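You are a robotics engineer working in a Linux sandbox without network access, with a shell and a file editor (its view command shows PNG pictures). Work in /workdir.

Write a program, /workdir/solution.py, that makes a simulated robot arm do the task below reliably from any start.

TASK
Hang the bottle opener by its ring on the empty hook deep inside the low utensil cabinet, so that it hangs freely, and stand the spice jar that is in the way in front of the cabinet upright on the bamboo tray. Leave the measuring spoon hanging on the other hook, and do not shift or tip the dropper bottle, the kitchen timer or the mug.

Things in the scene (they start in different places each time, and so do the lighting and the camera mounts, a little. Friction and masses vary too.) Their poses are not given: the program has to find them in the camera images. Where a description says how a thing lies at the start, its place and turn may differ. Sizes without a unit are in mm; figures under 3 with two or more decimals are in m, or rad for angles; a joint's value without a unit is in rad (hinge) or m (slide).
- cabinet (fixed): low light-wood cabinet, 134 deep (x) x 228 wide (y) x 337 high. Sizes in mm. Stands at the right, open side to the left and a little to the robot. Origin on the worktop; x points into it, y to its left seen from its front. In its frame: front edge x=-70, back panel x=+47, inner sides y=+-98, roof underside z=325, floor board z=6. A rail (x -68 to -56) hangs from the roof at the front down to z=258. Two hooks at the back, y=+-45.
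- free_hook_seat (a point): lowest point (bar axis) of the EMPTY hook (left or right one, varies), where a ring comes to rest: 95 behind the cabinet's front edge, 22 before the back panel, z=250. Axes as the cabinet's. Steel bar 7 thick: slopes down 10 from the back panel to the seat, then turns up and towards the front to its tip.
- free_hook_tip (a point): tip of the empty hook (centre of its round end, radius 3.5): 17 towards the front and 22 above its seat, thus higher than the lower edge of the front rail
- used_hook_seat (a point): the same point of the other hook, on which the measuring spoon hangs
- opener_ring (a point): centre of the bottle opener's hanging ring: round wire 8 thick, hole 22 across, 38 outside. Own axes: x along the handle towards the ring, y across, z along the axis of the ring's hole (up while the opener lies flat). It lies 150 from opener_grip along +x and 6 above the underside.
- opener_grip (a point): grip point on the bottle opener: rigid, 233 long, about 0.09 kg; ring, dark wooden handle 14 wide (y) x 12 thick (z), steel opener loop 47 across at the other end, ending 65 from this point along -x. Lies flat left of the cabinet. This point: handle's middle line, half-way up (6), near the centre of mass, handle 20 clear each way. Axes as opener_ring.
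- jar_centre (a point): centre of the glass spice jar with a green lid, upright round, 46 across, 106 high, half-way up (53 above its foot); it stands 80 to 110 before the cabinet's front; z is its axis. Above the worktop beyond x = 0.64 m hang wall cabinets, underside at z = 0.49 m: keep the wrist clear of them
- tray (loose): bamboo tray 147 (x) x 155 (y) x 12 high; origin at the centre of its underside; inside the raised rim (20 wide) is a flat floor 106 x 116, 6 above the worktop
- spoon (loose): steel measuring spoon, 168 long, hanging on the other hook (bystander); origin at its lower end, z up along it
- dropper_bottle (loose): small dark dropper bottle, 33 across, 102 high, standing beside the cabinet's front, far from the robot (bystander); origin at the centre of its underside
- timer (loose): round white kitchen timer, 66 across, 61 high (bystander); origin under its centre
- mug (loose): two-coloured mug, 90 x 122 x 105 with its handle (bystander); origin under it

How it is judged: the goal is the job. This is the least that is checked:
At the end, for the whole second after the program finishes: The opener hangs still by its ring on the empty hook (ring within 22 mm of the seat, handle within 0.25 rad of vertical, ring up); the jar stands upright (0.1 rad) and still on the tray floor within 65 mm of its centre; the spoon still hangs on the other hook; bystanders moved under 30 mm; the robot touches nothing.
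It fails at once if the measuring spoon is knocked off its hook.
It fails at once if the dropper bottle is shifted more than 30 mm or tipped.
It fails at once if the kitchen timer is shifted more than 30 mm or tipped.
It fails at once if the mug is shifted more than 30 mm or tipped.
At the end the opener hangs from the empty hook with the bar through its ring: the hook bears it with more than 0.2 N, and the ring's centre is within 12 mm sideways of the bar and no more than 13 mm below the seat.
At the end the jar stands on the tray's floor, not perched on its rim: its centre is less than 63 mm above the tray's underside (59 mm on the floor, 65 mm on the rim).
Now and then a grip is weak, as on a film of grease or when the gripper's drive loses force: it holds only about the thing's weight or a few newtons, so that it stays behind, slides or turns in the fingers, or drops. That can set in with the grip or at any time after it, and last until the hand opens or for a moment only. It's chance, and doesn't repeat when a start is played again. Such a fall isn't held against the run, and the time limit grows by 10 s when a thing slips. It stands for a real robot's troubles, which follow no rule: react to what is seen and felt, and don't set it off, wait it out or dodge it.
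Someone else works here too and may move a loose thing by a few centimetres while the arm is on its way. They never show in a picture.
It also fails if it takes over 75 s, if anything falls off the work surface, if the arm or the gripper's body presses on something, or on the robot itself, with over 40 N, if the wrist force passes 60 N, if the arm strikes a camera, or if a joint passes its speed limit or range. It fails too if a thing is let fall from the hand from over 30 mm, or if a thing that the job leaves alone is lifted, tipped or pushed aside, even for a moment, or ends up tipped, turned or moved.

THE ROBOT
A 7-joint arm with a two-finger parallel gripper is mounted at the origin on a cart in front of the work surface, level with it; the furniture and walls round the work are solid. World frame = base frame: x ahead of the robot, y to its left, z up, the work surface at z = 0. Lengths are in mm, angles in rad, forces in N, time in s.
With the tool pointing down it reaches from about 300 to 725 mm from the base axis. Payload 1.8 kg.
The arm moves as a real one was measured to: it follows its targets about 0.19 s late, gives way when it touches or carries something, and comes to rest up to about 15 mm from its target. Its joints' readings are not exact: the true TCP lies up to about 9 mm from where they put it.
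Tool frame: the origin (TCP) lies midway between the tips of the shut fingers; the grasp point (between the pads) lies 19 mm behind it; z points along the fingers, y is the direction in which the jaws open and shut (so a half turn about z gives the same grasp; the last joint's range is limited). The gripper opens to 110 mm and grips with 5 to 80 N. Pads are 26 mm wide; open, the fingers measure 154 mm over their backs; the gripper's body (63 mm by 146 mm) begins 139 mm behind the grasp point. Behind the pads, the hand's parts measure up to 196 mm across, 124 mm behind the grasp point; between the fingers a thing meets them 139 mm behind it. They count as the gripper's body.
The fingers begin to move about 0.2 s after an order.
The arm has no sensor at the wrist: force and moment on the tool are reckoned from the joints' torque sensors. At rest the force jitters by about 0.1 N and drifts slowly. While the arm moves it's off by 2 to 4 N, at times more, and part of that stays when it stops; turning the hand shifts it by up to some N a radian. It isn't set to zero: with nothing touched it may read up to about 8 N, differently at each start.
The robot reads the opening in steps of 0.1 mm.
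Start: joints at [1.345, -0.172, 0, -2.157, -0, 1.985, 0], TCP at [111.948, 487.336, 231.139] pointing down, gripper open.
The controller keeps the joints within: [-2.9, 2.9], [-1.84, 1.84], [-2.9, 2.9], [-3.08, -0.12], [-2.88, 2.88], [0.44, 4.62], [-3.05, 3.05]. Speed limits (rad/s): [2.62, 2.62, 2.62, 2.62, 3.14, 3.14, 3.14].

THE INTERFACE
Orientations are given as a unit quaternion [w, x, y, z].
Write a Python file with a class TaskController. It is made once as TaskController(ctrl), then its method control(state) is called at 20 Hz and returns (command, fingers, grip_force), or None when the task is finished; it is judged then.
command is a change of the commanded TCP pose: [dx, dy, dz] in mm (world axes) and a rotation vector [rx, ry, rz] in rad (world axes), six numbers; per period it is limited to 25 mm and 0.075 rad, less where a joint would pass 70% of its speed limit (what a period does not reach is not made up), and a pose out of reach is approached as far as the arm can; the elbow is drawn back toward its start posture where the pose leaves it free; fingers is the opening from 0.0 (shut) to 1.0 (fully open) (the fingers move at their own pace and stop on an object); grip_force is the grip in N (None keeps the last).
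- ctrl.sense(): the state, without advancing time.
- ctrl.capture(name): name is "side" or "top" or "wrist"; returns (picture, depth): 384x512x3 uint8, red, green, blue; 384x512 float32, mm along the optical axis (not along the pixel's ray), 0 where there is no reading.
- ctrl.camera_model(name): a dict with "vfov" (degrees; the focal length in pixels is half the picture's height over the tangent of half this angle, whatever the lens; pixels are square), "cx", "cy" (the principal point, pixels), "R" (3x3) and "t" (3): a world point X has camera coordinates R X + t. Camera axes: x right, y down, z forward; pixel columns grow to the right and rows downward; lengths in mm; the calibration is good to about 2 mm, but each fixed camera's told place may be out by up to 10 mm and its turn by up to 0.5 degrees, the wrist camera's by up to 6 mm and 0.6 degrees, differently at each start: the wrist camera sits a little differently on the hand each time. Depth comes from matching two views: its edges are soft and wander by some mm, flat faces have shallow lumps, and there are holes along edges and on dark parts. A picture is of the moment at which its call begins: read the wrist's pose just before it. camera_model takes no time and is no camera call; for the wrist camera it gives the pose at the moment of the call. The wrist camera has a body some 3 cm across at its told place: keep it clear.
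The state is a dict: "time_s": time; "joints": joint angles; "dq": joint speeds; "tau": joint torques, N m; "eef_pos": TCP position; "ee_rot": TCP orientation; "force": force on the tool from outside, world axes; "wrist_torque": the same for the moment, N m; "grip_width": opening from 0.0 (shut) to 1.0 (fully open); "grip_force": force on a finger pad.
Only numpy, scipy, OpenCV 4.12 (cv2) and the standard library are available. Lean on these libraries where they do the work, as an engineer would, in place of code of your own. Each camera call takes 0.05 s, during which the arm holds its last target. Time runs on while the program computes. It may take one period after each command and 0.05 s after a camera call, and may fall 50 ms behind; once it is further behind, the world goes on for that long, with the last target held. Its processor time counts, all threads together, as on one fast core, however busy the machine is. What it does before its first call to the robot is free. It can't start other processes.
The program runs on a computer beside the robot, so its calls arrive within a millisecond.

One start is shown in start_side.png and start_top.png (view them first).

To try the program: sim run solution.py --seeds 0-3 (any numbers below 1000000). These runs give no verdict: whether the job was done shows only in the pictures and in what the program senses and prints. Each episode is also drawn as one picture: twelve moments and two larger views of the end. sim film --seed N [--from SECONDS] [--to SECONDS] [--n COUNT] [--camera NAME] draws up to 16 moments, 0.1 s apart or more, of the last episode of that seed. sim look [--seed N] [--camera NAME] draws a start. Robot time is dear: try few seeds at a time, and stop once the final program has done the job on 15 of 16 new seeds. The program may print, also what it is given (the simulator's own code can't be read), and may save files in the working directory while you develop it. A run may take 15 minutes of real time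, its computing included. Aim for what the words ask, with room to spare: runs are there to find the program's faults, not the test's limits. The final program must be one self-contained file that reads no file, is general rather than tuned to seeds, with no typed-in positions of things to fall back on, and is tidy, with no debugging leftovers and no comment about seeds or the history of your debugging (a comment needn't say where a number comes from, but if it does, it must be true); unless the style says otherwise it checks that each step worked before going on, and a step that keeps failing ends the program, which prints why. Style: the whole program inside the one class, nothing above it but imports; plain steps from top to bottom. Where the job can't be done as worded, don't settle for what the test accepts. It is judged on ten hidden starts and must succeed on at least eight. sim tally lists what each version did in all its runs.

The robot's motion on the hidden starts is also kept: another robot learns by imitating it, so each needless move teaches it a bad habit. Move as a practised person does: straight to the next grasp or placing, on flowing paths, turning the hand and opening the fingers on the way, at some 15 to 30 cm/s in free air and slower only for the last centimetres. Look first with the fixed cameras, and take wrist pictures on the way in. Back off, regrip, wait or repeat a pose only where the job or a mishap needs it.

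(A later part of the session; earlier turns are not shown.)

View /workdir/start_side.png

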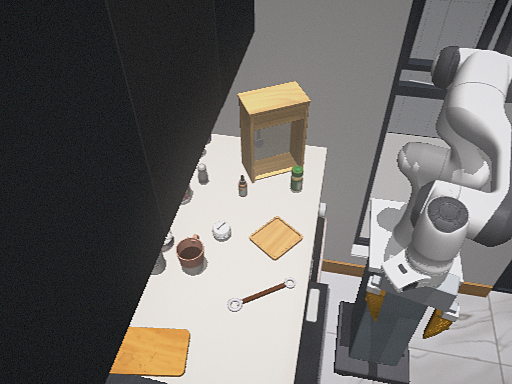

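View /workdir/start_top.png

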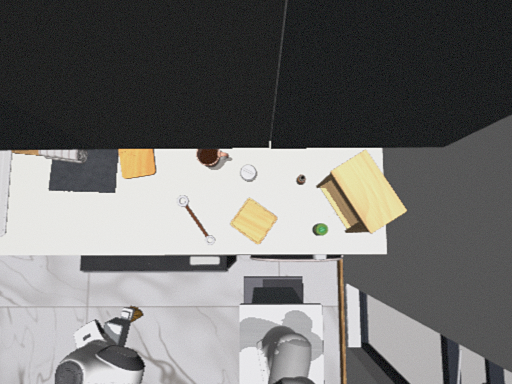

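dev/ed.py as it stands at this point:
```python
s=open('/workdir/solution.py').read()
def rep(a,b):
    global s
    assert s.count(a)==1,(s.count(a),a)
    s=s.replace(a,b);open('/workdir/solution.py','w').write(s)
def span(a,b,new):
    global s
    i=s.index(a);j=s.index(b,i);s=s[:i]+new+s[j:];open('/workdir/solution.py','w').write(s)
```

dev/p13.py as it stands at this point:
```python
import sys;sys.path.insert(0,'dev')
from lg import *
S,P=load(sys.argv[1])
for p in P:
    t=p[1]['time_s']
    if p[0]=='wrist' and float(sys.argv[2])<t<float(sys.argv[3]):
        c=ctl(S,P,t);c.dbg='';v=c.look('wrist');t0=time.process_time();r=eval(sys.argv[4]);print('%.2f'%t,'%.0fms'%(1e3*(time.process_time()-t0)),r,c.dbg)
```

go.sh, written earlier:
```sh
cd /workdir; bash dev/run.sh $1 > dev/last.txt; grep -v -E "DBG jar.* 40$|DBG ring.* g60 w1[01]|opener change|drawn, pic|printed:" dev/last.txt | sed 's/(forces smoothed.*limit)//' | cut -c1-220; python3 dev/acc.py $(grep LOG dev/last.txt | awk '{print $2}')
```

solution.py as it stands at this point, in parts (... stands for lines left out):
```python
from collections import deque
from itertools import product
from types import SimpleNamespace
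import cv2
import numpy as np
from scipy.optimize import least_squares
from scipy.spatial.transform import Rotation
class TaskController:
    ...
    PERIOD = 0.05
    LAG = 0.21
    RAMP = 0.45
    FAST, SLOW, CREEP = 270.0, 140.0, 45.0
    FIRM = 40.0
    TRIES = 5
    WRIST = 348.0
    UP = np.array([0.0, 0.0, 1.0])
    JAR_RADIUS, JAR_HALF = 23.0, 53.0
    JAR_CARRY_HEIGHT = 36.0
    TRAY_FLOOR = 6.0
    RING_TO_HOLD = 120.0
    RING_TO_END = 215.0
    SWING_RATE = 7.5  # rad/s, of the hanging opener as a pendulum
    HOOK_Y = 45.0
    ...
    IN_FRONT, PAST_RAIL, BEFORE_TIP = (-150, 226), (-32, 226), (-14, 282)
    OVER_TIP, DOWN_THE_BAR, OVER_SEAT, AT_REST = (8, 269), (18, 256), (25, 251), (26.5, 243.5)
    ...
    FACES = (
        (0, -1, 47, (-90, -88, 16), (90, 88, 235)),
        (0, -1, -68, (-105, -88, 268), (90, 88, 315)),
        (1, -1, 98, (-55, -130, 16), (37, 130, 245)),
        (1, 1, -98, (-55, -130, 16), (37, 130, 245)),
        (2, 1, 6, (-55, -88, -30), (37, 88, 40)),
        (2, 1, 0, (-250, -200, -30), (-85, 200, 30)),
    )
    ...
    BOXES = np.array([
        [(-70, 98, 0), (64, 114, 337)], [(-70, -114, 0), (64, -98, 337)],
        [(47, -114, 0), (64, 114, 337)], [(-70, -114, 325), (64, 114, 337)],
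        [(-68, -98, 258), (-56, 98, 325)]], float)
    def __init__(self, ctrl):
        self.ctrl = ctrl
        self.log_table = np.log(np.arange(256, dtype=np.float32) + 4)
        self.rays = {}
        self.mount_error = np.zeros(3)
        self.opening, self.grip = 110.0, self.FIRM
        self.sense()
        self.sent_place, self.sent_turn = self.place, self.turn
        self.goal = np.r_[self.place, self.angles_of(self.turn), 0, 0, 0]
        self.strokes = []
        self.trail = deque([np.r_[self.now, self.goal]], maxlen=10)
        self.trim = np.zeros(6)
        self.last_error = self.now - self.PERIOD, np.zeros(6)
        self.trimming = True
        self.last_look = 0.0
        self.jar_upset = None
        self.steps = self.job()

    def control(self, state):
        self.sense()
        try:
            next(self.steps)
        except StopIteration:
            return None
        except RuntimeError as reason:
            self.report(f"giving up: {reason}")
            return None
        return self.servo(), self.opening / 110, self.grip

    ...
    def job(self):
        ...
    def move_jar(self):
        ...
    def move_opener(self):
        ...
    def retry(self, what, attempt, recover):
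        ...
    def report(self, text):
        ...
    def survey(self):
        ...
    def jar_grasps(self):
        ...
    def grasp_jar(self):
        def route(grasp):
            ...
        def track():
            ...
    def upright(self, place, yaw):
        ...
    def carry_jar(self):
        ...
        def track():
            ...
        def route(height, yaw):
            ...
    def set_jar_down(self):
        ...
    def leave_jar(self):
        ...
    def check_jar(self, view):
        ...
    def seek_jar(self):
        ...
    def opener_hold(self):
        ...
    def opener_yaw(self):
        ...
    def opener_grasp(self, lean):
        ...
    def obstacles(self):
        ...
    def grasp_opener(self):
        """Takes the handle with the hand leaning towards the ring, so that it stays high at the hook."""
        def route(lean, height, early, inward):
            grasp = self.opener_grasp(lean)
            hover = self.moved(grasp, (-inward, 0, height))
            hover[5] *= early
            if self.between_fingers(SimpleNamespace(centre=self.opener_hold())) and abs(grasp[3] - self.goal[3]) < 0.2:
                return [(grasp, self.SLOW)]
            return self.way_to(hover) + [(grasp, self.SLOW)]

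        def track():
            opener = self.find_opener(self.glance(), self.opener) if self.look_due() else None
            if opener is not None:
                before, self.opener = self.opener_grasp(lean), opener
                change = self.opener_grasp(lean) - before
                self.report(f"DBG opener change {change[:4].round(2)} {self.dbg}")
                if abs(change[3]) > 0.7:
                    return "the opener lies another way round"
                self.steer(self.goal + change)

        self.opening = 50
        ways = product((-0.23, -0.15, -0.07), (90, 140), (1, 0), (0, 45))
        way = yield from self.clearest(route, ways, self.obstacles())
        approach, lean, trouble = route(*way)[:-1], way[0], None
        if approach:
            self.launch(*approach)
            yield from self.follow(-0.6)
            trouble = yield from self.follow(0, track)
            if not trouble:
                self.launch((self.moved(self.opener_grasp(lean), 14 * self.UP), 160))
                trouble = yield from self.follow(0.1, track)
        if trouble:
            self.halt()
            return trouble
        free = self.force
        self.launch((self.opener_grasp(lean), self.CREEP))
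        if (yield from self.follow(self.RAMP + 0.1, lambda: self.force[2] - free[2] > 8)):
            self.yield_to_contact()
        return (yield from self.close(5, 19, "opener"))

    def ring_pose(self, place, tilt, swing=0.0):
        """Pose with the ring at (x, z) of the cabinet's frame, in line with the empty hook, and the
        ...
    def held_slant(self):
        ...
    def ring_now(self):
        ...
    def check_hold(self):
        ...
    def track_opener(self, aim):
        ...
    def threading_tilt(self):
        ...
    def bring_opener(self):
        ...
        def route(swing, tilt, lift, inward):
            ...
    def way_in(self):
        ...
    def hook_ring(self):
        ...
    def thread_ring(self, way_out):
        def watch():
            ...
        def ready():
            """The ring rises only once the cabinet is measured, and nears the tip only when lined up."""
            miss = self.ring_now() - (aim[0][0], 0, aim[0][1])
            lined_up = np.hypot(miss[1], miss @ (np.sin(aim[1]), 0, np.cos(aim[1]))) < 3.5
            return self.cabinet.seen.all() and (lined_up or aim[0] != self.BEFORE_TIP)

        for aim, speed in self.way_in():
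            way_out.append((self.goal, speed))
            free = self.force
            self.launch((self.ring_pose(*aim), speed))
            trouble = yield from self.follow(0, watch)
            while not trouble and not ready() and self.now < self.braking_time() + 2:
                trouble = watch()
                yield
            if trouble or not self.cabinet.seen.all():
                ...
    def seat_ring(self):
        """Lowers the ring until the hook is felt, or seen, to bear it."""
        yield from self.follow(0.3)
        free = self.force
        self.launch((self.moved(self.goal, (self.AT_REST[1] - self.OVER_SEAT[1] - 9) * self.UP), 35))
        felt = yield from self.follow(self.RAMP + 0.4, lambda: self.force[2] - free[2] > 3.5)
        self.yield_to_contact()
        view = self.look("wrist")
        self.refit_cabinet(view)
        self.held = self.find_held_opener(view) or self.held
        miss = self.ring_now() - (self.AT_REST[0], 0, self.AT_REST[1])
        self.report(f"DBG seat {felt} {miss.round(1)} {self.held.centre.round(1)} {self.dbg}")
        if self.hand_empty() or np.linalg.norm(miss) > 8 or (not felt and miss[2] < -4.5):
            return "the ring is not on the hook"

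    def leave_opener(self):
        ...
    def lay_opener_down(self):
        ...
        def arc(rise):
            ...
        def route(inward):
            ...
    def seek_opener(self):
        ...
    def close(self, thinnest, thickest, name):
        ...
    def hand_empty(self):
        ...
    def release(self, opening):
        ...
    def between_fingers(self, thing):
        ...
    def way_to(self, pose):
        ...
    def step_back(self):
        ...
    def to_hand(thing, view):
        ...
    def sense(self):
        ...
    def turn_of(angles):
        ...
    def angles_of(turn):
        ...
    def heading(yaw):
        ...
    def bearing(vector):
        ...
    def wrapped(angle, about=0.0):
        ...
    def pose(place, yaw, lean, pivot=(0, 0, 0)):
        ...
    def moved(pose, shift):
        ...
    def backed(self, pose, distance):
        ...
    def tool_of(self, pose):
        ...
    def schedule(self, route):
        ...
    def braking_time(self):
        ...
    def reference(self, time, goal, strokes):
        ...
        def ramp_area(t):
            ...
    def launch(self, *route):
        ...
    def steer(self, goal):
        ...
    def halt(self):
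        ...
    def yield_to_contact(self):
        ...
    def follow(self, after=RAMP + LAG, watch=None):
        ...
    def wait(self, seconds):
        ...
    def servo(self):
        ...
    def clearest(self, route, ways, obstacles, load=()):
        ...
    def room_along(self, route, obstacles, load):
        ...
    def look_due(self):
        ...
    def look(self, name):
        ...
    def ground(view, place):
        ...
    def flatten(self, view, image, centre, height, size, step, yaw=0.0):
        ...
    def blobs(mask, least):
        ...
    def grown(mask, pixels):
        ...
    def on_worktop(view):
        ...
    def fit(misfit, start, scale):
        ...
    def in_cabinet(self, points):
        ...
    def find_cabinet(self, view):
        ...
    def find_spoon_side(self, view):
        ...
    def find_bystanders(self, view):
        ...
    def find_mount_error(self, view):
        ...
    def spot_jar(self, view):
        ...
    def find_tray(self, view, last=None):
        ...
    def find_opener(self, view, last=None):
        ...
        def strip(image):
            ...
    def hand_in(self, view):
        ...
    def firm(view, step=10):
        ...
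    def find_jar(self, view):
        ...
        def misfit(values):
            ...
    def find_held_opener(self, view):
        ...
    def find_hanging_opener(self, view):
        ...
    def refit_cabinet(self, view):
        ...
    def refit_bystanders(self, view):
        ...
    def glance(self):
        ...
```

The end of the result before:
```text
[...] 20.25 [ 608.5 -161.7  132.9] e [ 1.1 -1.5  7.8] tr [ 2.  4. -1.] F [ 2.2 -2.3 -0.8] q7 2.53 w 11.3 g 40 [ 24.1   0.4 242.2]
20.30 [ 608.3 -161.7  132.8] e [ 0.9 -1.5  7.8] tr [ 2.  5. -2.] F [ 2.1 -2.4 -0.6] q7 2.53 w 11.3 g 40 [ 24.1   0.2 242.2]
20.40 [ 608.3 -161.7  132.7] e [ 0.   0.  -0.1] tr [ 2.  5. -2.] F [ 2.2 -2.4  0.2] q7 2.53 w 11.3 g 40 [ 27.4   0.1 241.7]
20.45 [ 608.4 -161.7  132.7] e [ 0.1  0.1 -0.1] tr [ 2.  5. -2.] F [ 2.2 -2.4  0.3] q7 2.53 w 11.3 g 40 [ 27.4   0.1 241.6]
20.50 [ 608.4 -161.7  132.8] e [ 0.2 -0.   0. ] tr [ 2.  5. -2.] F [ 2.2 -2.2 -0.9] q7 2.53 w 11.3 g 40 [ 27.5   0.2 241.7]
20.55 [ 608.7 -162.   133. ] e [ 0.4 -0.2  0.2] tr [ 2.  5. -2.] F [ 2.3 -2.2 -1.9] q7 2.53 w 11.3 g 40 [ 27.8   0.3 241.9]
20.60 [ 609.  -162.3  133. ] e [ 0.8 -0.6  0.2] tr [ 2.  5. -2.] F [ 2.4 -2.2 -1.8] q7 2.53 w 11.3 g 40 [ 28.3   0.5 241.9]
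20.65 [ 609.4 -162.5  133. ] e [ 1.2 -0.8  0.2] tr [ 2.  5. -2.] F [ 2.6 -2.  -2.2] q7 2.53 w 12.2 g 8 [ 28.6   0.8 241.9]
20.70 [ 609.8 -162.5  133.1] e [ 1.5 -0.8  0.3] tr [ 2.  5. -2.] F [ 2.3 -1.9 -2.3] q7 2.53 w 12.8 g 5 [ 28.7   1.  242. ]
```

```bash
cd /workdir && cat > dev/patch5.py <<'E'
import sys;sys.path.insert(0,'dev')
from ed import *
rep('''            free = self.force
            self.launch((self.ring_pose(*aim), speed))
''','''            free = self.force
            if aim[0] == self.BEFORE_TIP:
                trim_under_way = self.trim
            if aim[0] == self.OVER_TIP:
                # Joints reverse here: the trim that lined the ring up against their friction would push it aside.
                self.trim = trim_under_way
            self.launch((self.ring_pose(*aim), speed))
''')
rep("(self.AT_REST[1] - self.OVER_SEAT[1] - 9) * self.UP), 35))","(self.AT_REST[1] - self.OVER_SEAT[1] - 13) * self.UP), 40))")
rep("self.follow(self.RAMP + 0.4, lambda: self.force[2] - free[2] > 3.5)","self.follow(self.RAMP + 0.3, lambda: self.force[2] - free[2] > 3.5)")
rep("np.linalg.norm(miss) > 8 or (not felt and miss[2] < -4.5)","np.linalg.norm(miss) > 9 or (not felt and miss[2] < -6)")
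rep('''        self.sense()
        try:
            next(self.steps)
''','''        self.sense()
        try:
            if np.linalg.norm(self.force) > 40:
                raise RuntimeError("the hand has run into something")
            next(self.steps)
''')
E
python3 dev/patch5.py; sed -i 's/opener change|/opener change|jar shift|/' dev/go.sh; rm logs/18*; bash dev/go.sh 11,12,13,14,15,16
```

```text
seed 11: ran (24.7 s)
  peaks : {'wrist_N': 5.02, 'joint_speed': 0.46}
    LOG 19356556
    0.1 s: DBG route 1 room 26
    4.7 s: DBG route 1 room 46
    8.1 s: DBG placed 1.0 59.0 [-0.02 -0.    1.  ]
    8.1 s: DBG route 1 room 11
    11.0 s: DBG route 3 room 7
    13.1 s: DBG ring [116.8   0.6 -40.5] 0.30 g40 w8.9 tip [ 563.6 -109.6  282.1] at [-258.1  154.5  195.4]
    13.4 s: DBG ring [114.9   0.5 -46.5] 0.36 g40 w8.8 tip [ 564.4 -107.6  282.9] at [-220.3  143.4  209.8]
    13.7 s: DBG ring [114.8   0.5 -46.4] 0.36 g40 w8.8 tip [ 564.3 -114.6  283.3] at [-199.   128.5  205.6]
    14.0 s: DBG ring [114.8   0.5 -46.4] 0.36 g40 w8.8 tip [ 564.3 -115.1  283.6] at [-177.6  108.9  203. ]
    14.3 s: DBG ring [114.7   0.6 -46.4] 0.36 g40 w8.8 tip [ 564.3 -115.7  283.3] at [-157.6   75.2  208.9]
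    14.6 s: DBG ring [114.8   0.6 -46.4] 0.36 g40 w8.8 tip [ 564.4 -116.6  283.1] at [-152.7   44.2  216.6]
    14.9 s: DBG ring [114.8   0.6 -46.3] 0.36 g40 w8.8 tip [ 565.3 -116.5  283.1] at [-152.5   33.8  216.1]
    15.2 s: DBG ring [114.9   0.6 -46.3] 0.36 g40 w8.8 tip [ 566.8 -117.3  283. ] at [-153.9   17.2  218.3]
    15.5 s: DBG ring [114.9   0.6 -46. ] 0.36 g40 w8.8 tip [ 564.2 -111.3  282.1] at [-144.7   -0.5  225.4]
    15.8 s: DBG ring [114.9   0.6 -46. ] 0.36 g40 w8.8 tip [ 564.3 -110.   281. ] at [-137.6   -9.9  228.3]
    16.1 s: DBG ring [114.9   0.5 -45.8] 0.35 g40 w8.8 tip [ 564.4 -109.7  280.2] at [-102.1   -6.6  229.7]
    16.4 s: DBG ring [114.9   0.6 -46. ] 0.36 g40 w8.8 tip [ 564.3 -109.9  279.6] at [-55.4  -6.6 231.4]
    16.7 s: DBG ring [114.9   0.6 -45.9] 0.36 g40 w8.8 tip [ 564.1 -109.9  279.4] at [-26.8  -4.3 239.8]
    17.0 s: DBG ring [114.9   0.6 -45.9] 0.36 g40 w8.8 tip [ 564.  -110.2  279.4] at [-15.8   4.7 262.9]
    17.3 s: DBG ring [114.9   0.6 -45.9] 0.36 g40 w8.8 tip [ 563.8 -110.6  279.8] at [-13.9   4.2 281.4]
    17.6 s: DBG ring [114.3   0.6 -47.3] 0.38 g40 w8.8 tip [ 563.9 -110.6  279.9] at [-16.7   2.7 282.7]
    17.9 s: DBG ring [114.3   0.6 -47.3] 0.38 g40 w8.8 tip [ 563.8 -110.7  279.9] at [-12.7  -1.8 282.8]
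    18.2 s: DBG ring [114.3   0.6 -47.3] 0.38 g40 w8.8 tip [ 564.  -110.7  279.8] at [ -5.6  -7.5 276.7]
    18.5 s: DBG ring [114.3   0.6 -47.3] 0.38 g40 w8.8 tip [ 563.8 -110.7  279.6] at [  5.7  -3.6 270.4]
    18.8 s: DBG ring [114.3   0.6 -47.3] 0.38 g40 w8.8 tip [ 563.9 -110.4  279.3] at [ 12.5  -1.3 264.8]
    19.1 s: DBG ring [114.3   0.6 -47.3] 0.38 g40 w8.8 tip [ 563.7 -110.1  279. ] at [ 17.2   0.5 257.3]
    19.4 s: DBG ring [114.3   0.6 -47.3] 0.38 g40 w8.8 tip [ 564.4 -110.2  278.5] at [ 19.7   2.7 254.9]
    19.7 s: DBG ring [114.3   0.6 -47.3] 0.38 g40 w8.8 tip [ 564.3 -109.5  278.2] at [ 22.5   3.2 254.9]
    20.0 s: DBG ring [114.3   0.6 -47.3] 0.38 g40 w8.8 tip [ 564.2 -108.9  277.9] at [ 25.    1.4 254. ]
    21.1 s: DBG seat True [ 0.5 -0.4  1.7] [115.3   0.6 -45. ] [1540, 0, 940, 1055, 33, 0]
    23.4 s: DBG swing [0.006 0.004] [[-0.003, -0.0, 0.01, -0.003, -0.003], [-0.002, -0.011, -0.006, -0.007, -0.001]]
    23.4 s: the jar stands on the tray and the opener hangs on its hook
seed 12: ran (29.8 s)
  peaks : {'wrist_N': 3.71, 'joint_speed': 0.49}
    LOG 19356455
    0.1 s: DBG route 1 room 48
    5.0 s: DBG route 1 room 25
    9.3 s: DBG placed 4.8 59.0 [-0.04 -0.    1.  ]
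    9.3 s: DBG route 1 room 14
    12.8 s: DBG route 1 room 7
    21.7 s: DBG seat True [ 1.4 -0.  -3.1] [117.2  -0.5 -29.5] [1757, 0, 337, 830, 0, 0]
    24.0 s: DBG swing [0.003 0.016] [[-0.004, -0.007, -0.004, -0.005, -0.012], [-0.015, -0.02, -0.012, 0.006, 0.011]]
    24.0 s: the opener swings
    28.5 s: DBG swing [0.003 0.004] [[-0.001, -0.004, -0.007, -0.006, -0.008], [-0.015, -0.012, -0.014, -0.015, -0.004]]
    28.5 s: the jar stands on the tray and the opener hangs on its hook
seed 13: ran (28.2 s)
  peaks : {'wrist_N': 7.07, 'joint_speed': 0.51}; upsets: ['opener was moved 32 mm at 2.0 s']
    LOG 19356305
    0.1 s: DBG route 1 room 43
    4.9 s: DBG route 1 room 35
    8.9 s: DBG placed 2.1 58.9 [-0.03  0.02  1.  ]
    8.9 s: DBG route 2 room 15
    12.4 s: DBG route 1 room 7
    20.1 s: DBG seat True [ 0.8 -1.3 -3.1] [116.   0. -29.] [1668, 0, 458, 783, 0, 0]
    22.4 s: DBG swing [0.005 0.014] [[-0.005, 0.002, 0.003, -0.001, -0.003], [-0.01, 0.004, 0.013, 0.006, -0.008]]
    22.4 s: the opener swings
    26.9 s: DBG swing [0.003 0.005] [[-0.0, -0.003, -0.001, 0.003, 0.001], [0.004, -0.003, -0.005, 0.001, 0.004]]
    26.9 s: the jar stands on the tray and the opener hangs on its hook
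seed 14: ran (29.5 s)
  peaks : {'wrist_N': 8.09, 'joint_speed': 0.54}
    LOG 19356516
    0.1 s: DBG route 1 room 46
    5.0 s: DBG route 1 room 47
    8.0 s: DBG placed 1.5 59.7 [-0.03  0.    1.  ]
    8.0 s: DBG route 1 room 12
    11.4 s: DBG route 9 room 5
    11.7 s: DBG ring [113.8   0.  -32. ] 0.24 g4 w13.1 tip [ 603.8 -231.7  281.3] at [-543.2   46.9    9.3]
    12.0 s: DBG ring [120.3  -1.1 -17.6] 0.25 g0 w1.4 tip [ 603.8 -231.7  281.3] at [-545.5   56.3   17.8]
    12.0 s: the opener has dropped
    12.5 s: DBG route 1 room 93
    14.7 s: DBG route 9 room 5
    15.0 s: DBG ring [114.1  -0.7 -31.8] 0.24 g40 w9.2 tip [ 603.8 -231.7  281.3] at [-544.9   58.1    8.9]
    15.3 s: DBG ring [113.5  -0.7 -33.1] 0.25 g40 w9.2 tip [ 603.8 -231.7  281.3] at [-547.9   63.8   34.9]
    15.6 s: DBG ring [113.5  -0.7 -32.9] 0.25 g40 w9.2 tip [ 603.8 -231.7  281.3] at [-525.3   65.5  102.5]
    15.9 s: DBG ring [113.4  -0.7 -32.8] 0.25 g40 w9.2 tip [ 603.8 -231.7  281.3] at [-449.6   54.9  131. ]
    16.2 s: DBG ring [113.5  -0.6 -32.9] 0.25 g40 w9.2 tip [ 603.8 -231.7  281.3] at [-371.9   42.   159.8]
    16.5 s: DBG ring [113.5  -0.7 -33. ] 0.25 g40 w9.2 tip [ 603.  -231.7  281.4] at [-294.1   29.6  185.2]
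    16.8 s: DBG ring [113.5  -0.7 -32.8] 0.25 g40 w9.2 tip [ 602.9 -229.6  282.2] at [-215.1   17.1  208.2]
    17.1 s: DBG ring [113.4  -0.6 -32.8] 0.25 g40 w9.2 tip [ 603.1 -229.2  281.5] at [-145.5    2.5  224.7]
    17.4 s: DBG ring [113.4  -0.7 -32.8] 0.25 g40 w9.2 tip [ 605.6 -228.6  281.4] at [-104.1   -5.6  227.2]
    17.7 s: DBG ring [113.3  -0.8 -32.6] 0.25 g40 w9.2 tip [ 607.3 -230.   281. ] at [-66.1  -5.3 226.1]
    18.0 s: DBG ring [113.4  -0.8 -32.7] 0.25 g40 w9.2 tip [ 607.1 -228.   280.6] at [-35.5  -5.3 224.3]
    18.3 s: DBG ring [113.4  -0.8 -32.6] 0.25 g40 w9.2 tip [ 607.4 -227.5  280.2] at [-25.4   1.7 243.6]
    18.6 s: DBG ring [113.3  -0.8 -32.7] 0.25 g40 w9.2 tip [ 608.  -226.6  280. ] at [-17.2  -0.3 269. ]
    18.9 s: DBG ring [113.4  -0.8 -32.5] 0.25 g40 w9.2 tip [ 608.4 -225.9  279.5] at [-12.7  -0.8 279.9]
    19.2 s: DBG ring [113.3  -0.8 -32.9] 0.26 g40 w9.2 tip [ 608.3 -225.9  279.6] at [-1.450e+01  1.000e-01  2.808e+02]
    19.5 s: DBG ring [113.4  -0.8 -32.7] 0.25 g40 w9.2 tip [ 608.3 -225.8  279.4] at [ -7.8  -2.9 277.7]
    19.8 s: DBG ring [113.4  -0.8 -32.7] 0.25 g40 w9.2 tip [ 608.3 -225.5  278.9] at [  4.7  -5.3 270.9]
    20.1 s: DBG ring [113.4  -0.8 -32.7] 0.25 g40 w9.2 tip [ 607.9 -225.2  278.8] at [ 11.6  -3.3 266. ]
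    20.4 s: DBG ring [113.2  -0.8 -33.3] 0.26 g40 w9.2 tip [ 607.8 -224.8  278.4] at [ 16.7  -0.6 257.7]
    20.7 s: DBG ring [113.5  -0.8 -32.3] 0.25 g40 w9.2 tip [ 608.3 -225.2  277.5] at [ 22.7   3.3 253.8]
    21.0 s: DBG ring [113.6  -0.8 -31.9] 0.24 g40 w9.2 tip [ 608.4 -224.7  277.3] at [ 25.    3.  252.7]
    21.3 s: DBG ring [113.5  -0.8 -32.1] 0.24 g40 w9.2 tip [ 608.4 -224.   277.1] at [ 26.3   1.  252.8]
    22.4 s: DBG seat True [ 0.2 -0.2  1.2] [113.3  -1.2 -30.1] [1599, 0, 970, 1118, 0, 0]
    24.1 s: the opener does not hang on the hook
    25.1 s: DBG route 3 room 46
    28.2 s: giving up: the opener is lost
seed 15: ran (24.25 s)
  peaks : {'wrist_N': 5.3, 'joint_speed': 0.48}
    LOG 19513595
    0.1 s: DBG route 1 room 40
    4.8 s: DBG route 1 room 41
    8.7 s: DBG placed 3.5 58.8 [-0.03  0.01  1.  ]
    8.7 s: DBG route 1 room 13
    11.5 s: DBG route 1 room 7
    20.6 s: DBG seat True [ 0.9 -0.8 -1.6] [117.6   0.3 -28.2] [1873, 0, 1214, 1258, 0, 0]
    22.9 s: DBG swing [0.005 0.007] [[0.003, -0.005, -0.005, 0.002, 0.003], [-0.014, -0.017, -0.013, -0.005, -0.005]]
    22.9 s: the jar stands on the tray and the opener hangs on its hook
seed 16: ran (23.15 s)
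  peaks : {'wrist_N': 6.81, 'joint_speed': 0.54}; upsets: ['opener was moved 20 mm at 1.7 s']
    LOG 19518728
    0.1 s: DBG route 1 room 20
    5.0 s: DBG route 1 room 9
    8.9 s: DBG placed 5.5 59.1 [-0.03  0.    1.  ]
    8.9 s: DBG route 1 room 5
    11.8 s: DBG route 1 room 7
    19.6 s: DBG seat True [ 0.7 -1.2 -0.7] [ 1.138e+02  1.000e-01 -2.850e+01] [1624, 0, 362, 686, 0, 0]
    21.9 s: DBG swing [0.002 0.003] [[-0.003, -0.001, -0.0, -0.002, -0.004], [-0.002, -0.007, -0.004, -0.005, -0.001]]
    21.9 s: the jar stands on the tray and the opener hangs on its hook
6 run
19356556 15.5s(-144 -0 225) 16.2s(-78 -6 230) 16.4s(-55 -7 231) 16.9s(-19 2 253) 18.1s(-9 -5 281) 18.2s(-3 -8 275) 18.5s(5 -4 270) 18.6s(8 -2 268) 18.9s(14 -1 260) 19.4s(20 3 255) [ 21.4  25.6   1.1 245.9]
19356455 15.9s(-149 -6 225) 16.8s(-73 1 222) 16.9s(-58 -1 223) 17.6s(-18 2 269) 18.4s(-9 -1 279) 18.6s(-2 -2 278) 18.7s(3 -2 275) 18.9s(8 -1 272) 19.2s(14 -1 264) 19.6s(20 -1 251) [ 26.6  30.1  -0.1 241.2]
19356305 13.2s(-148 130 81) 15.2s(-76 1 226) 15.4s(-47 2 224) 16.1s(-18 5 266) 16.8s(-9 -2 279) 16.9s(-2 -2 277) 17.1s(2 -2 275) 17.3s(8 1 272) 17.6s(14 0 262) 18.1s(20 0 252) [ 25.   29.1  -1.5 240.4]
19356516 17.1s(-145 2 225) 17.6s(-79 -5 225) 17.8s(-59 -6 226) 18.6s(-17 -0 269) 19.5s(-7 -3 278) 19.6s(-2 -6 275) 19.8s(4 -5 271) 19.9s(8 -5 269) 20.3s(14 -2 259) 20.6s(20 3 254) [ 22.7  26.2   0.1 246.1]
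19513595 15.0s(-147 -1 226) 15.5s(-78 -4 228) 15.7s(-49 -4 229) 16.3s(-17 6 262) 17.5s(-8 -3 281) 17.6s(-3 -4 277) 17.9s(3 -3 271) 18.1s(10 -2 267) 18.4s(15 0 258) 18.7s(20 2 254) [ 21.   28.3  -0.7 243.4]
19518728 14.0s(-144 1 219) 14.5s(-72 -3 233) 14.6s(-57 -3 232) 15.2s(-18 6 260) 16.6s(-8 -3 279) 16.8s(-3 -4 277) 16.9s(2 -2 273) 17.1s(8 -2 270) 17.4s(14 2 258) 17.8s(20 -3 255) [ 19.9  27.4   0.7 243.9]
```

View /workdir/pics/film_57_14.png

```bash
cd /workdir && ls pics | grep _14; python3 dev/lg.py s 19356516 21.4 25.2 1 | cut -c1-170; python3 dev/lg.py p 19356516 19 27 12; python3 dev/p13.py 19356516 23.5 27 'c.find_hanging_opener(v)'
```

View /workdir/dev/a.png

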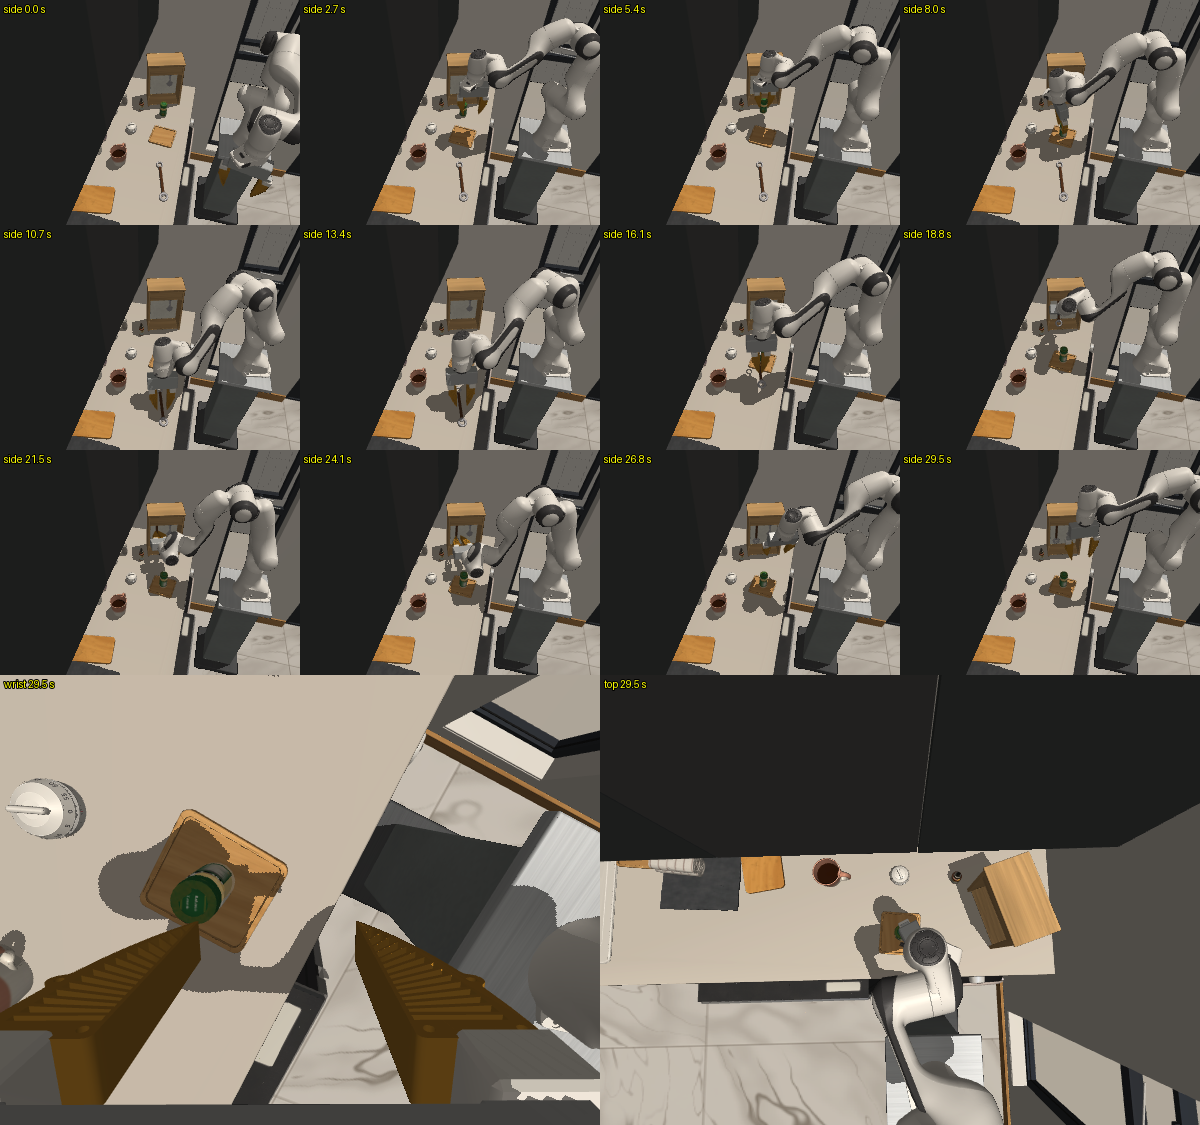

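```text
film_57_14.png
21.40 [ 612.8 -233.3  138.5] e [ 1.2 -0.9 -1.6] tr [2. 3. 5.] F [ 2.6  2.6 -2. ] q7 2.57 w 9.2 g 40 [ 26.5   0.3 250.9]
21.45 [ 613.6 -234.9  138.1] e [ 1.2 -0.5 -1.7] tr [1. 3. 5.] F [ 3.   1.2 -1.6] q7 2.59 w 9.2 g 40 [ 26.4   0.5 250.6]
21.50 [ 614.5 -236.9  138.3] e [ 1.2 -0.6 -1.2] tr [1. 3. 5.] F [ 2.5  1.3 -0.7] q7 2.61 w 9.2 g 40 [ 26.5   0.6 250.9]
21.55 [ 615.4 -238.9  138.6] e [ 1.2 -0.7 -0.7] tr [1. 3. 5.] F [ 2.4  1.6 -1. ] q7 2.62 w 9.2 g 40 [ 26.5   0.5 251.3]
21.60 [ 615.8 -240.7  138.3] e [ 0.8 -0.7 -0.7] tr [1. 3. 5.] F [ 2.8  3.  -1.4] q7 2.64 w 9.2 g 40 [ 26.6   0.3 251. ]
21.65 [ 616.1 -242.   137.5] e [ 0.3 -0.6 -1.4] tr [1. 3. 5.] F [ 2.8  3.2 -2.4] q7 2.65 w 9.2 g 40 [ 26.6  -0.  250.2]
21.70 [ 616.3 -242.9  136.4] e [-0.  -0.3 -2.3] tr [1. 3. 6.] F [ 3.1  1.9 -0.5] q7 2.66 w 9.2 g 40 [ 26.5  -0.2 249.1]
21.75 [ 616.5 -243.4  135.5] e [-0.3  0.  -3. ] tr [1. 3. 6.] F [ 3.3  1.8 -0.8] q7 2.67 w 9.2 g 40 [ 26.3  -0.2 248.2]
21.80 [ 616.8 -243.7  135.1] e [-0.3  0.3 -3.3] tr [1. 3. 7.] F [ 3.   1.3 -0.4] q7 2.67 w 9.2 g 40 [ 26.   -0.1 247.8]
21.85 [ 617.  -243.7  135.2] e [-0.2  0.5 -3.2] tr [1. 3. 7.] F [ 3.1  1.1 -0.4] q7 2.68 w 9.2 g 40 [ 25.6   0.1 247.9]
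21.90 [ 617.4 -243.4  135.5] e [ 0.1  0.8 -2.7] tr [1. 3. 8.] F [ 3.3  1.7 -0.3] q7 2.68 w 9.2 g 40 [ 25.1   0.4 248.2]
21.95 [ 617.7 -242.9  135.8] e [ 0.4  1.2 -2.1] tr [1. 3. 8.] F [ 3.1  1.6 -0.6] q7 2.68 w 9.2 g 40 [ 24.5   0.8 248.4]
22.00 [ 618.  -242.4  135.8] e [ 0.7  1.8 -1.5] tr [1. 2. 8.] F [ 3.   1.7 -0.3] q7 2.69 w 9.2 g 40 [ 23.9   1.1 248.5]
22.05 [ 618.1 -241.9  135.5] e [ 0.8  2.2 -0.9] tr [1. 2. 8.] F [ 2.3  1.3 -0.9] q7 2.69 w 9.2 g 40 [ 23.5   1.3 248.1]
22.10 [ 618.1 -241.8  134.8] e [ 0.8  2.4 -0.3] tr [1. 2. 8.] F [ 2.   1.3 -0.9] q7 2.69 w 9.2 g 40 [ 23.3   1.3 247.5]
22.15 [ 617.8 -242.   133.8] e [0.5 2.2 0.3] tr [1. 1. 8.] F [ 2.4  0.5 -0.4] q7 2.69 w 9.2 g 40 [ 23.3   1.  246.5]
22.20 [ 617.5 -242.6  133.2] e [0.3 1.6 1.5] tr [1. 1. 8.] F [3.1 1.3 0.7] q7 2.70 w 9.2 g 40 [ 23.5   0.5 245.8]
22.25 [ 617.4 -243.4  133. ] e [0.1 0.7 3.3] tr [1. 1. 8.] F [3.  1.1 1.6] q7 2.70 w 9.2 g 40 [ 23.7   0.1 245.7]
22.35 [ 617.1 -244.7  132.7] e [-0.1 -0.5 -0.2] tr [1. 1. 8.] F [3.4 1.  3.8] q7 2.71 w 9.2 g 40 [ 26.7  -0.2 244.7]
22.40 [ 617.1 -244.9  132.7] e [-0.1 -0.8 -0.2] tr [1. 1. 8.] F [3.4 1.1 4. ] q7 2.71 w 9.2 g 40 [ 26.5  -0.4 244.6]
22.45 [ 617.2 -245.   132.8] e [-0.  -0.9 -0.1] tr [1. 1. 8.] F [2.9 1.2 2.6] q7 2.71 w 9.2 g 40 [ 26.4  -0.3 244.8]
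22.50 [ 617.4 -245.   133.3] e [ 0.2 -0.8  0.4] tr [1. 1. 8.] F [2.5 1.2 0. ] q7 2.71 w 9.2 g 40 [ 26.3  -0.2 245.2]
22.55 [ 617.5 -244.9  133.5] e [ 0.3 -0.7  0.6] tr [1. 1. 8.] F [ 2.5  1.2 -0.6] q7 2.71 w 9.2 g 40 [ 26.2  -0.1 245.4]
22.60 [ 617.5 -244.9  133.6] e [ 0.3 -0.7  0.7] tr [1. 1. 8.] F [ 3.   1.4 -0.7] q7 2.71 w 11.6 g 13 [ 26.2   0.  245.6]
22.65 [ 617.6 -244.9  133.7] e [ 0.4 -0.7  0.8] tr [1. 1. 8.] F [ 2.8  1.4 -1. ] q7 2.71 w 12.6 g 7 [ 26.1   0.1 245.7]
22.70 [ 617.7 -245.   134.2] e [ 0.5 -0.8  1.3] tr [1. 1. 8.] F [ 3.2  1.5 -1. ] q7 2.71 w 13.3 g 4 [ 26.2   0.1 246.1]
22.75 [ 617.9 -245.   135.1] e [ 0.7 -0.9  2.2] tr [1. 1. 8.] F [ 3.   2.2 -0.7] q7 2.71 w 13.8 g 1 [ 26.2   0.2 247. ]
22.80 [ 618.2 -245.1  135.9] e [ 1.  -0.9  3. ] tr [1. 1. 8.] F [3.2 2.3 0.3] q7 2.71 w 14.3 g 0 [ 26.3   0.3 247.9]
22.85 [ 618.4 -245.1  136.5] e [ 1.1 -0.9  3.6] tr [1. 1. 8.] F [2.6 2.1 0.2] q7 2.71 w 14.7 g 0 [ 26.3   0.4 248.4]
22.90 [ 618.4 -245.1  136.7] e [ 1.2 -0.9  3.8] tr [1. 1. 8.] F [ 2.5  2.2 -0.2] q7 2.71 w 15.2 g 0 [ 26.3   0.5 248.6]
22.95 [ 618.5 -245.   136.8] e [ 1.3 -0.9  3.9] tr [1. 1. 8.] F [ 2.5  1.7 -0. ] q7 2.71 w 15.7 g 0 [ 26.2   0.5 248.8]
23.00 [ 618.6 -245.   137. ] e [ 1.4 -0.8  4.1] tr [1. 1. 8.] F [2.5 1.8 0.1] q7 2.71 w 16.3 g 0 [ 26.1   0.6 248.9]
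23.05 [ 618.6 -245.   137.2] e [ 1.4 -0.8  4.3] tr [1. 1. 8.] F [ 2.3  1.6 -0.1] q7 2.71 w 16.8 g 0 [ 26.1   0.7 249.1]
23.10 [ 618.7 -245.   137.4] e [ 1.5 -0.8  4.5] tr [1. 1. 8.] F [2.5 1.6 0.3] q7 2.71 w 17.2 g 0 [ 26.1   0.8 249.3]
23.15 [ 618.7 -245.   137.5] e [ 1.5 -0.8  4.6] tr [1. 1. 8.] F [2.4 1.6 0.1] q7 2.71 w 17.7 g 0 [ 26.    0.8 249.4]
23.20 [ 618.8 -245.1  137.7] e [ 1.6 -0.9  4.8] tr [1. 1. 8.] F [2.5 1.3 0.1] q7 2.71 w 18.2 g 0 [ 26.1   0.8 249.6]
23.25 [ 618.8 -245.1  137.9] e [ 1.6 -0.9  5. ] tr [0. 1. 7.] F [2.7 1.7 0.1] q7 2.71 w 24.0 g 0 [ 26.    0.9 249.8]
23.30 [ 618.8 -245.1  138. ] e [ 1.6 -0.9  5.1] tr [0. 1. 6.] F [2.5 1.5 0.2] q7 2.71 w 26.6 g 0 [ 26.    0.9 249.9]
23.35 [ 618.9 -245.1  138.2] e [ 1.7 -1.   5.3] tr [-0.  1.  5.] F [ 2.5  1.4 -0. ] q7 2.71 w 27.5 g 0 [ 26.    0.9 250.1]
23.40 [ 618.9 -245.1  138.3] e [ 1.7 -0.9  5.4] tr [-0.  2.  4.] F [ 2.8  1.3 -0.1] q7 2.71 w 27.8 g 0 [ 26.    1.  250.2]
23.45 [ 619.  -244.9  138.4] e [ 1.8 -0.7  5.5] tr [-1.  2.  4.] F [ 2.6  1.4 -0.1] q7 2.71 w 28.0 g 0 [ 25.8   1.1 250.3]
23.50 [ 619.3 -244.3  138.4] e [ 2.1 -0.2  5.5] tr [-1.  2.  3.] F [ 2.5  1.2 -0.2] q7 2.71 w 28.0 g 0 [ 25.3   1.6 250.3]
23.55 [ 619.4 -243.2  138.3] e [2.5 0.5 5.3] tr [-1.  2.  3.] F [ 3.2  0.5 -0. ] q7 2.71 w 28.0 g 0 [ 24.4   2.  250.2]
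23.60 [ 619.2 -241.5  138. ] e [2.8 1.  4.7] tr [-1.  2.  2.] F [ 3.4  0.1 -0.4] q7 2.71 w 28.0 g 0 [ 22.9   2.3 250. ]
23.65 [ 618.3 -238.9  137.7] e [3.  1.3 3.7] tr [-2.  2.  2.] F [ 3.7 -0.  -0.1] q7 2.71 w 28.0 g 0 [ 20.5   2.2 249.6]
23.70 [ 616.9 -235.2  137.3] e [3.3 1.5 2.4] tr [-2.  1.  2.] F [ 4.  -0.1 -1.1] q7 2.71 w 28.0 g 0 [ 17.1   1.8 249.3]
23.75 [ 615.1 -230.3  136.9] e [3.8 1.7 0.8] tr [-2.  1.  2.] F [ 3.1 -1.2 -1.1] q7 2.71 w 28.0 g 0 [ 12.5   1.7 249. ]
23.80 [ 613.1 -224.   136.5] e [ 4.5  2.2 -1.1] tr [-2.  1.  2.] F [ 1.5 -1.1 -1.4] q7 2.71 w 28.0 g 0 [  6.7   1.8 248.6]
23.85 [ 610.6 -216.6  136.7] e [ 5.2  2.8 -2.8] tr [-2.  1.  2.] F [ 2.3 -0.4  0.1] q7 2.70 w 28.0 g 0 [ -0.4   1.9 248.9]
23.95 [ 604.2 -200.6  140.5] e [ 5.9  4.  -2.8] tr [-3.  1.  2.] F [ 3.3  0.7 -1.9] q7 2.70 w 28.0 g 0 [-17.3   1.2 252.8]
24.00 [ 600.6 -192.5  143.3] e [ 5.9  4.7 -2. ] tr [-3.  1.  2.] F [ 3.3  0.7 -0.9] q7 2.69 w 28.0 g 0 [-26.3   0.5 255.7]
24.10 [ 593.8 -177.3  147.8] e [ 6.2  4.9 -1.5] tr [-3.  1.  2.] F [ 4.2  1.7 -0.3] q7 2.69 w 28.0 g 0 [-42.9  -0.8 260.3]
24.15 [ 590.2 -170.3  149.3] e [ 6.   4.8 -1.8] tr [-4.  0.  2.] F [ 1.1  1.9 -0.8] q7 2.68 w 28.0 g 0 [-50.6  -1.8 261.9]
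24.20 [ 587.2 -164.   150.7] e [ 6.1  4.5 -2.2] tr [-4. -0.  3.] F [ 4.2  1.8 -1.5] q7 2.68 w 28.0 g 0 [-57.4  -2.5 263.3]
24.25 [ 584.1 -159.   152. ] e [ 5.7  3.9 -2.3] tr [-5. -1.  3.] F [ 2.6  1.5 -2. ] q7 2.68 w 28.0 g 0 [-63.   -3.6 264.7]
24.35 [ 579.2 -152.1  154.7] e [ 4.4  3.3 -1.7] tr [-6. -1.  3.] F [1.  0.8 0.3] q7 2.67 w 37.1 g 0 [-71.2  -5.7 267.5]
24.40 [ 577.5 -150.2  155.7] e [ 3.7  3.1 -1.2] tr [-6. -2.  3.] F [ 2.1  1.4 -0.8] q7 2.67 w 53.8 g 0 [-73.6  -6.6 268.5]
24.45 [ 576.4 -149.3  156.2] e [ 3.1  3.  -0.9] tr [-7. -2.  4.] F [ 2.6  0.6 -1.1] q7 2.67 w 64.4 g 0 [-74.8  -7.2 269. ]
24.50 [ 575.8 -149.3  156.3] e [ 2.6  2.7 -0.9] tr [-7. -3.  4.] F [ 2.5  0.7 -0.9] q7 2.67 w 68.0 g 0 [-74.9  -7.7 269.1]
24.60 [ 575.3 -150.4  156.4] e [ 2.1  1.6 -0.9] tr [-7. -3.  4.] F [ 3.1  0.5 -1.1] q7 2.67 w 69.8 g 0 [-74.1  -8.4 269.2]
24.65 [ 575.1 -151.3  156.5] e [ 1.9  0.7 -0.7] tr [-8. -3.  4.] F [ 3.7  0.4 -1.3] q7 2.67 w 69.9 g 0 [-73.5  -8.8 269.3]
24.70 [ 574.9 -152.1  156.6] e [ 1.7 -0.  -0.6] tr [-8. -3.  4.] F [ 3.4  0.9 -0.9] q7 2.67 w 70.0 g 0 [-72.8  -9.1 269.4]
24.75 [ 574.7 -152.6  156.7] e [ 1.5 -0.6 -0.6] tr [-8. -3.  4.] F [ 3.1  1.1 -0.7] q7 2.67 w 70.0 g 0 [-72.4  -9.4 269.5]
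24.85 [ 574.2 -153.1  156.5] e [ 1.  -1.1 -0.7] tr [-8. -3.  4.] F [ 3.4  1.9 -0.6] q7 2.66 w 70.0 g 0 [-72.   -9.9 269.3]
24.90 [ 574.  -153.2  156.4] e [ 0.8 -1.2 -0.8] tr [-9. -3.  4.] F [ 3.2  1.9 -0.2] q7 2.66 w 70.0 g 0 [-72.  -10.1 269.2]
24.95 [ 573.8 -153.3  156.4] e [ 0.6 -1.3 -0.9] tr [-9. -3.  5.] F [ 3.3  1.9 -0.3] q7 2.66 w 70.0 g 0 [-72.  -10.2 269.2]
25.00 [ 573.7 -153.4  156.4] e [ 0.5 -1.3 -0.9] tr [-9. -2.  5.] F [ 3.2  2.1 -0.2] q7 2.66 w 70.0 g 0 [-72.  -10.3 269.2]
25.10 [ 573.4 -153.6  156.4] e [ 0.3 -1.5 -0.8] tr [-9. -2.  5.] F [ 3.1  2.3 -0.4] q7 2.66 w 70.0 g 0 [-71.9 -10.5 269.3]
25.15 [ 573.3 -153.6  156.5] e [ 0.1 -1.6 -0.8] tr [-9. -2.  5.] F [ 3.2  2.2 -0.5] q7 2.66 w 70.0 g 0 [-71.9 -10.6 269.3]
25.20 [ 573.2 -153.7  156.5] e [ 0.  -1.6 -0.8] tr [-9. -2.  5.] F [ 2.9  2.  -0.5] q7 2.66 w 70.0 g 0 [-71.9 -10.7 269.3]
23.90 14ms [ 0.002 -0.015] [ 80.138 222.131]
24.05 5ms None [ 80.875 221.256]
24.30 5ms [-0.003 -0.017] [ 80.361 224.359]
24.55 5ms [-0.004 -0.012] [ 79.862 225.778]
24.80 5ms [-0.003 -0.012] [ 81.28  224.494]
25.05 5ms [-0.004 -0.017] [ 80.676 225.905]
```

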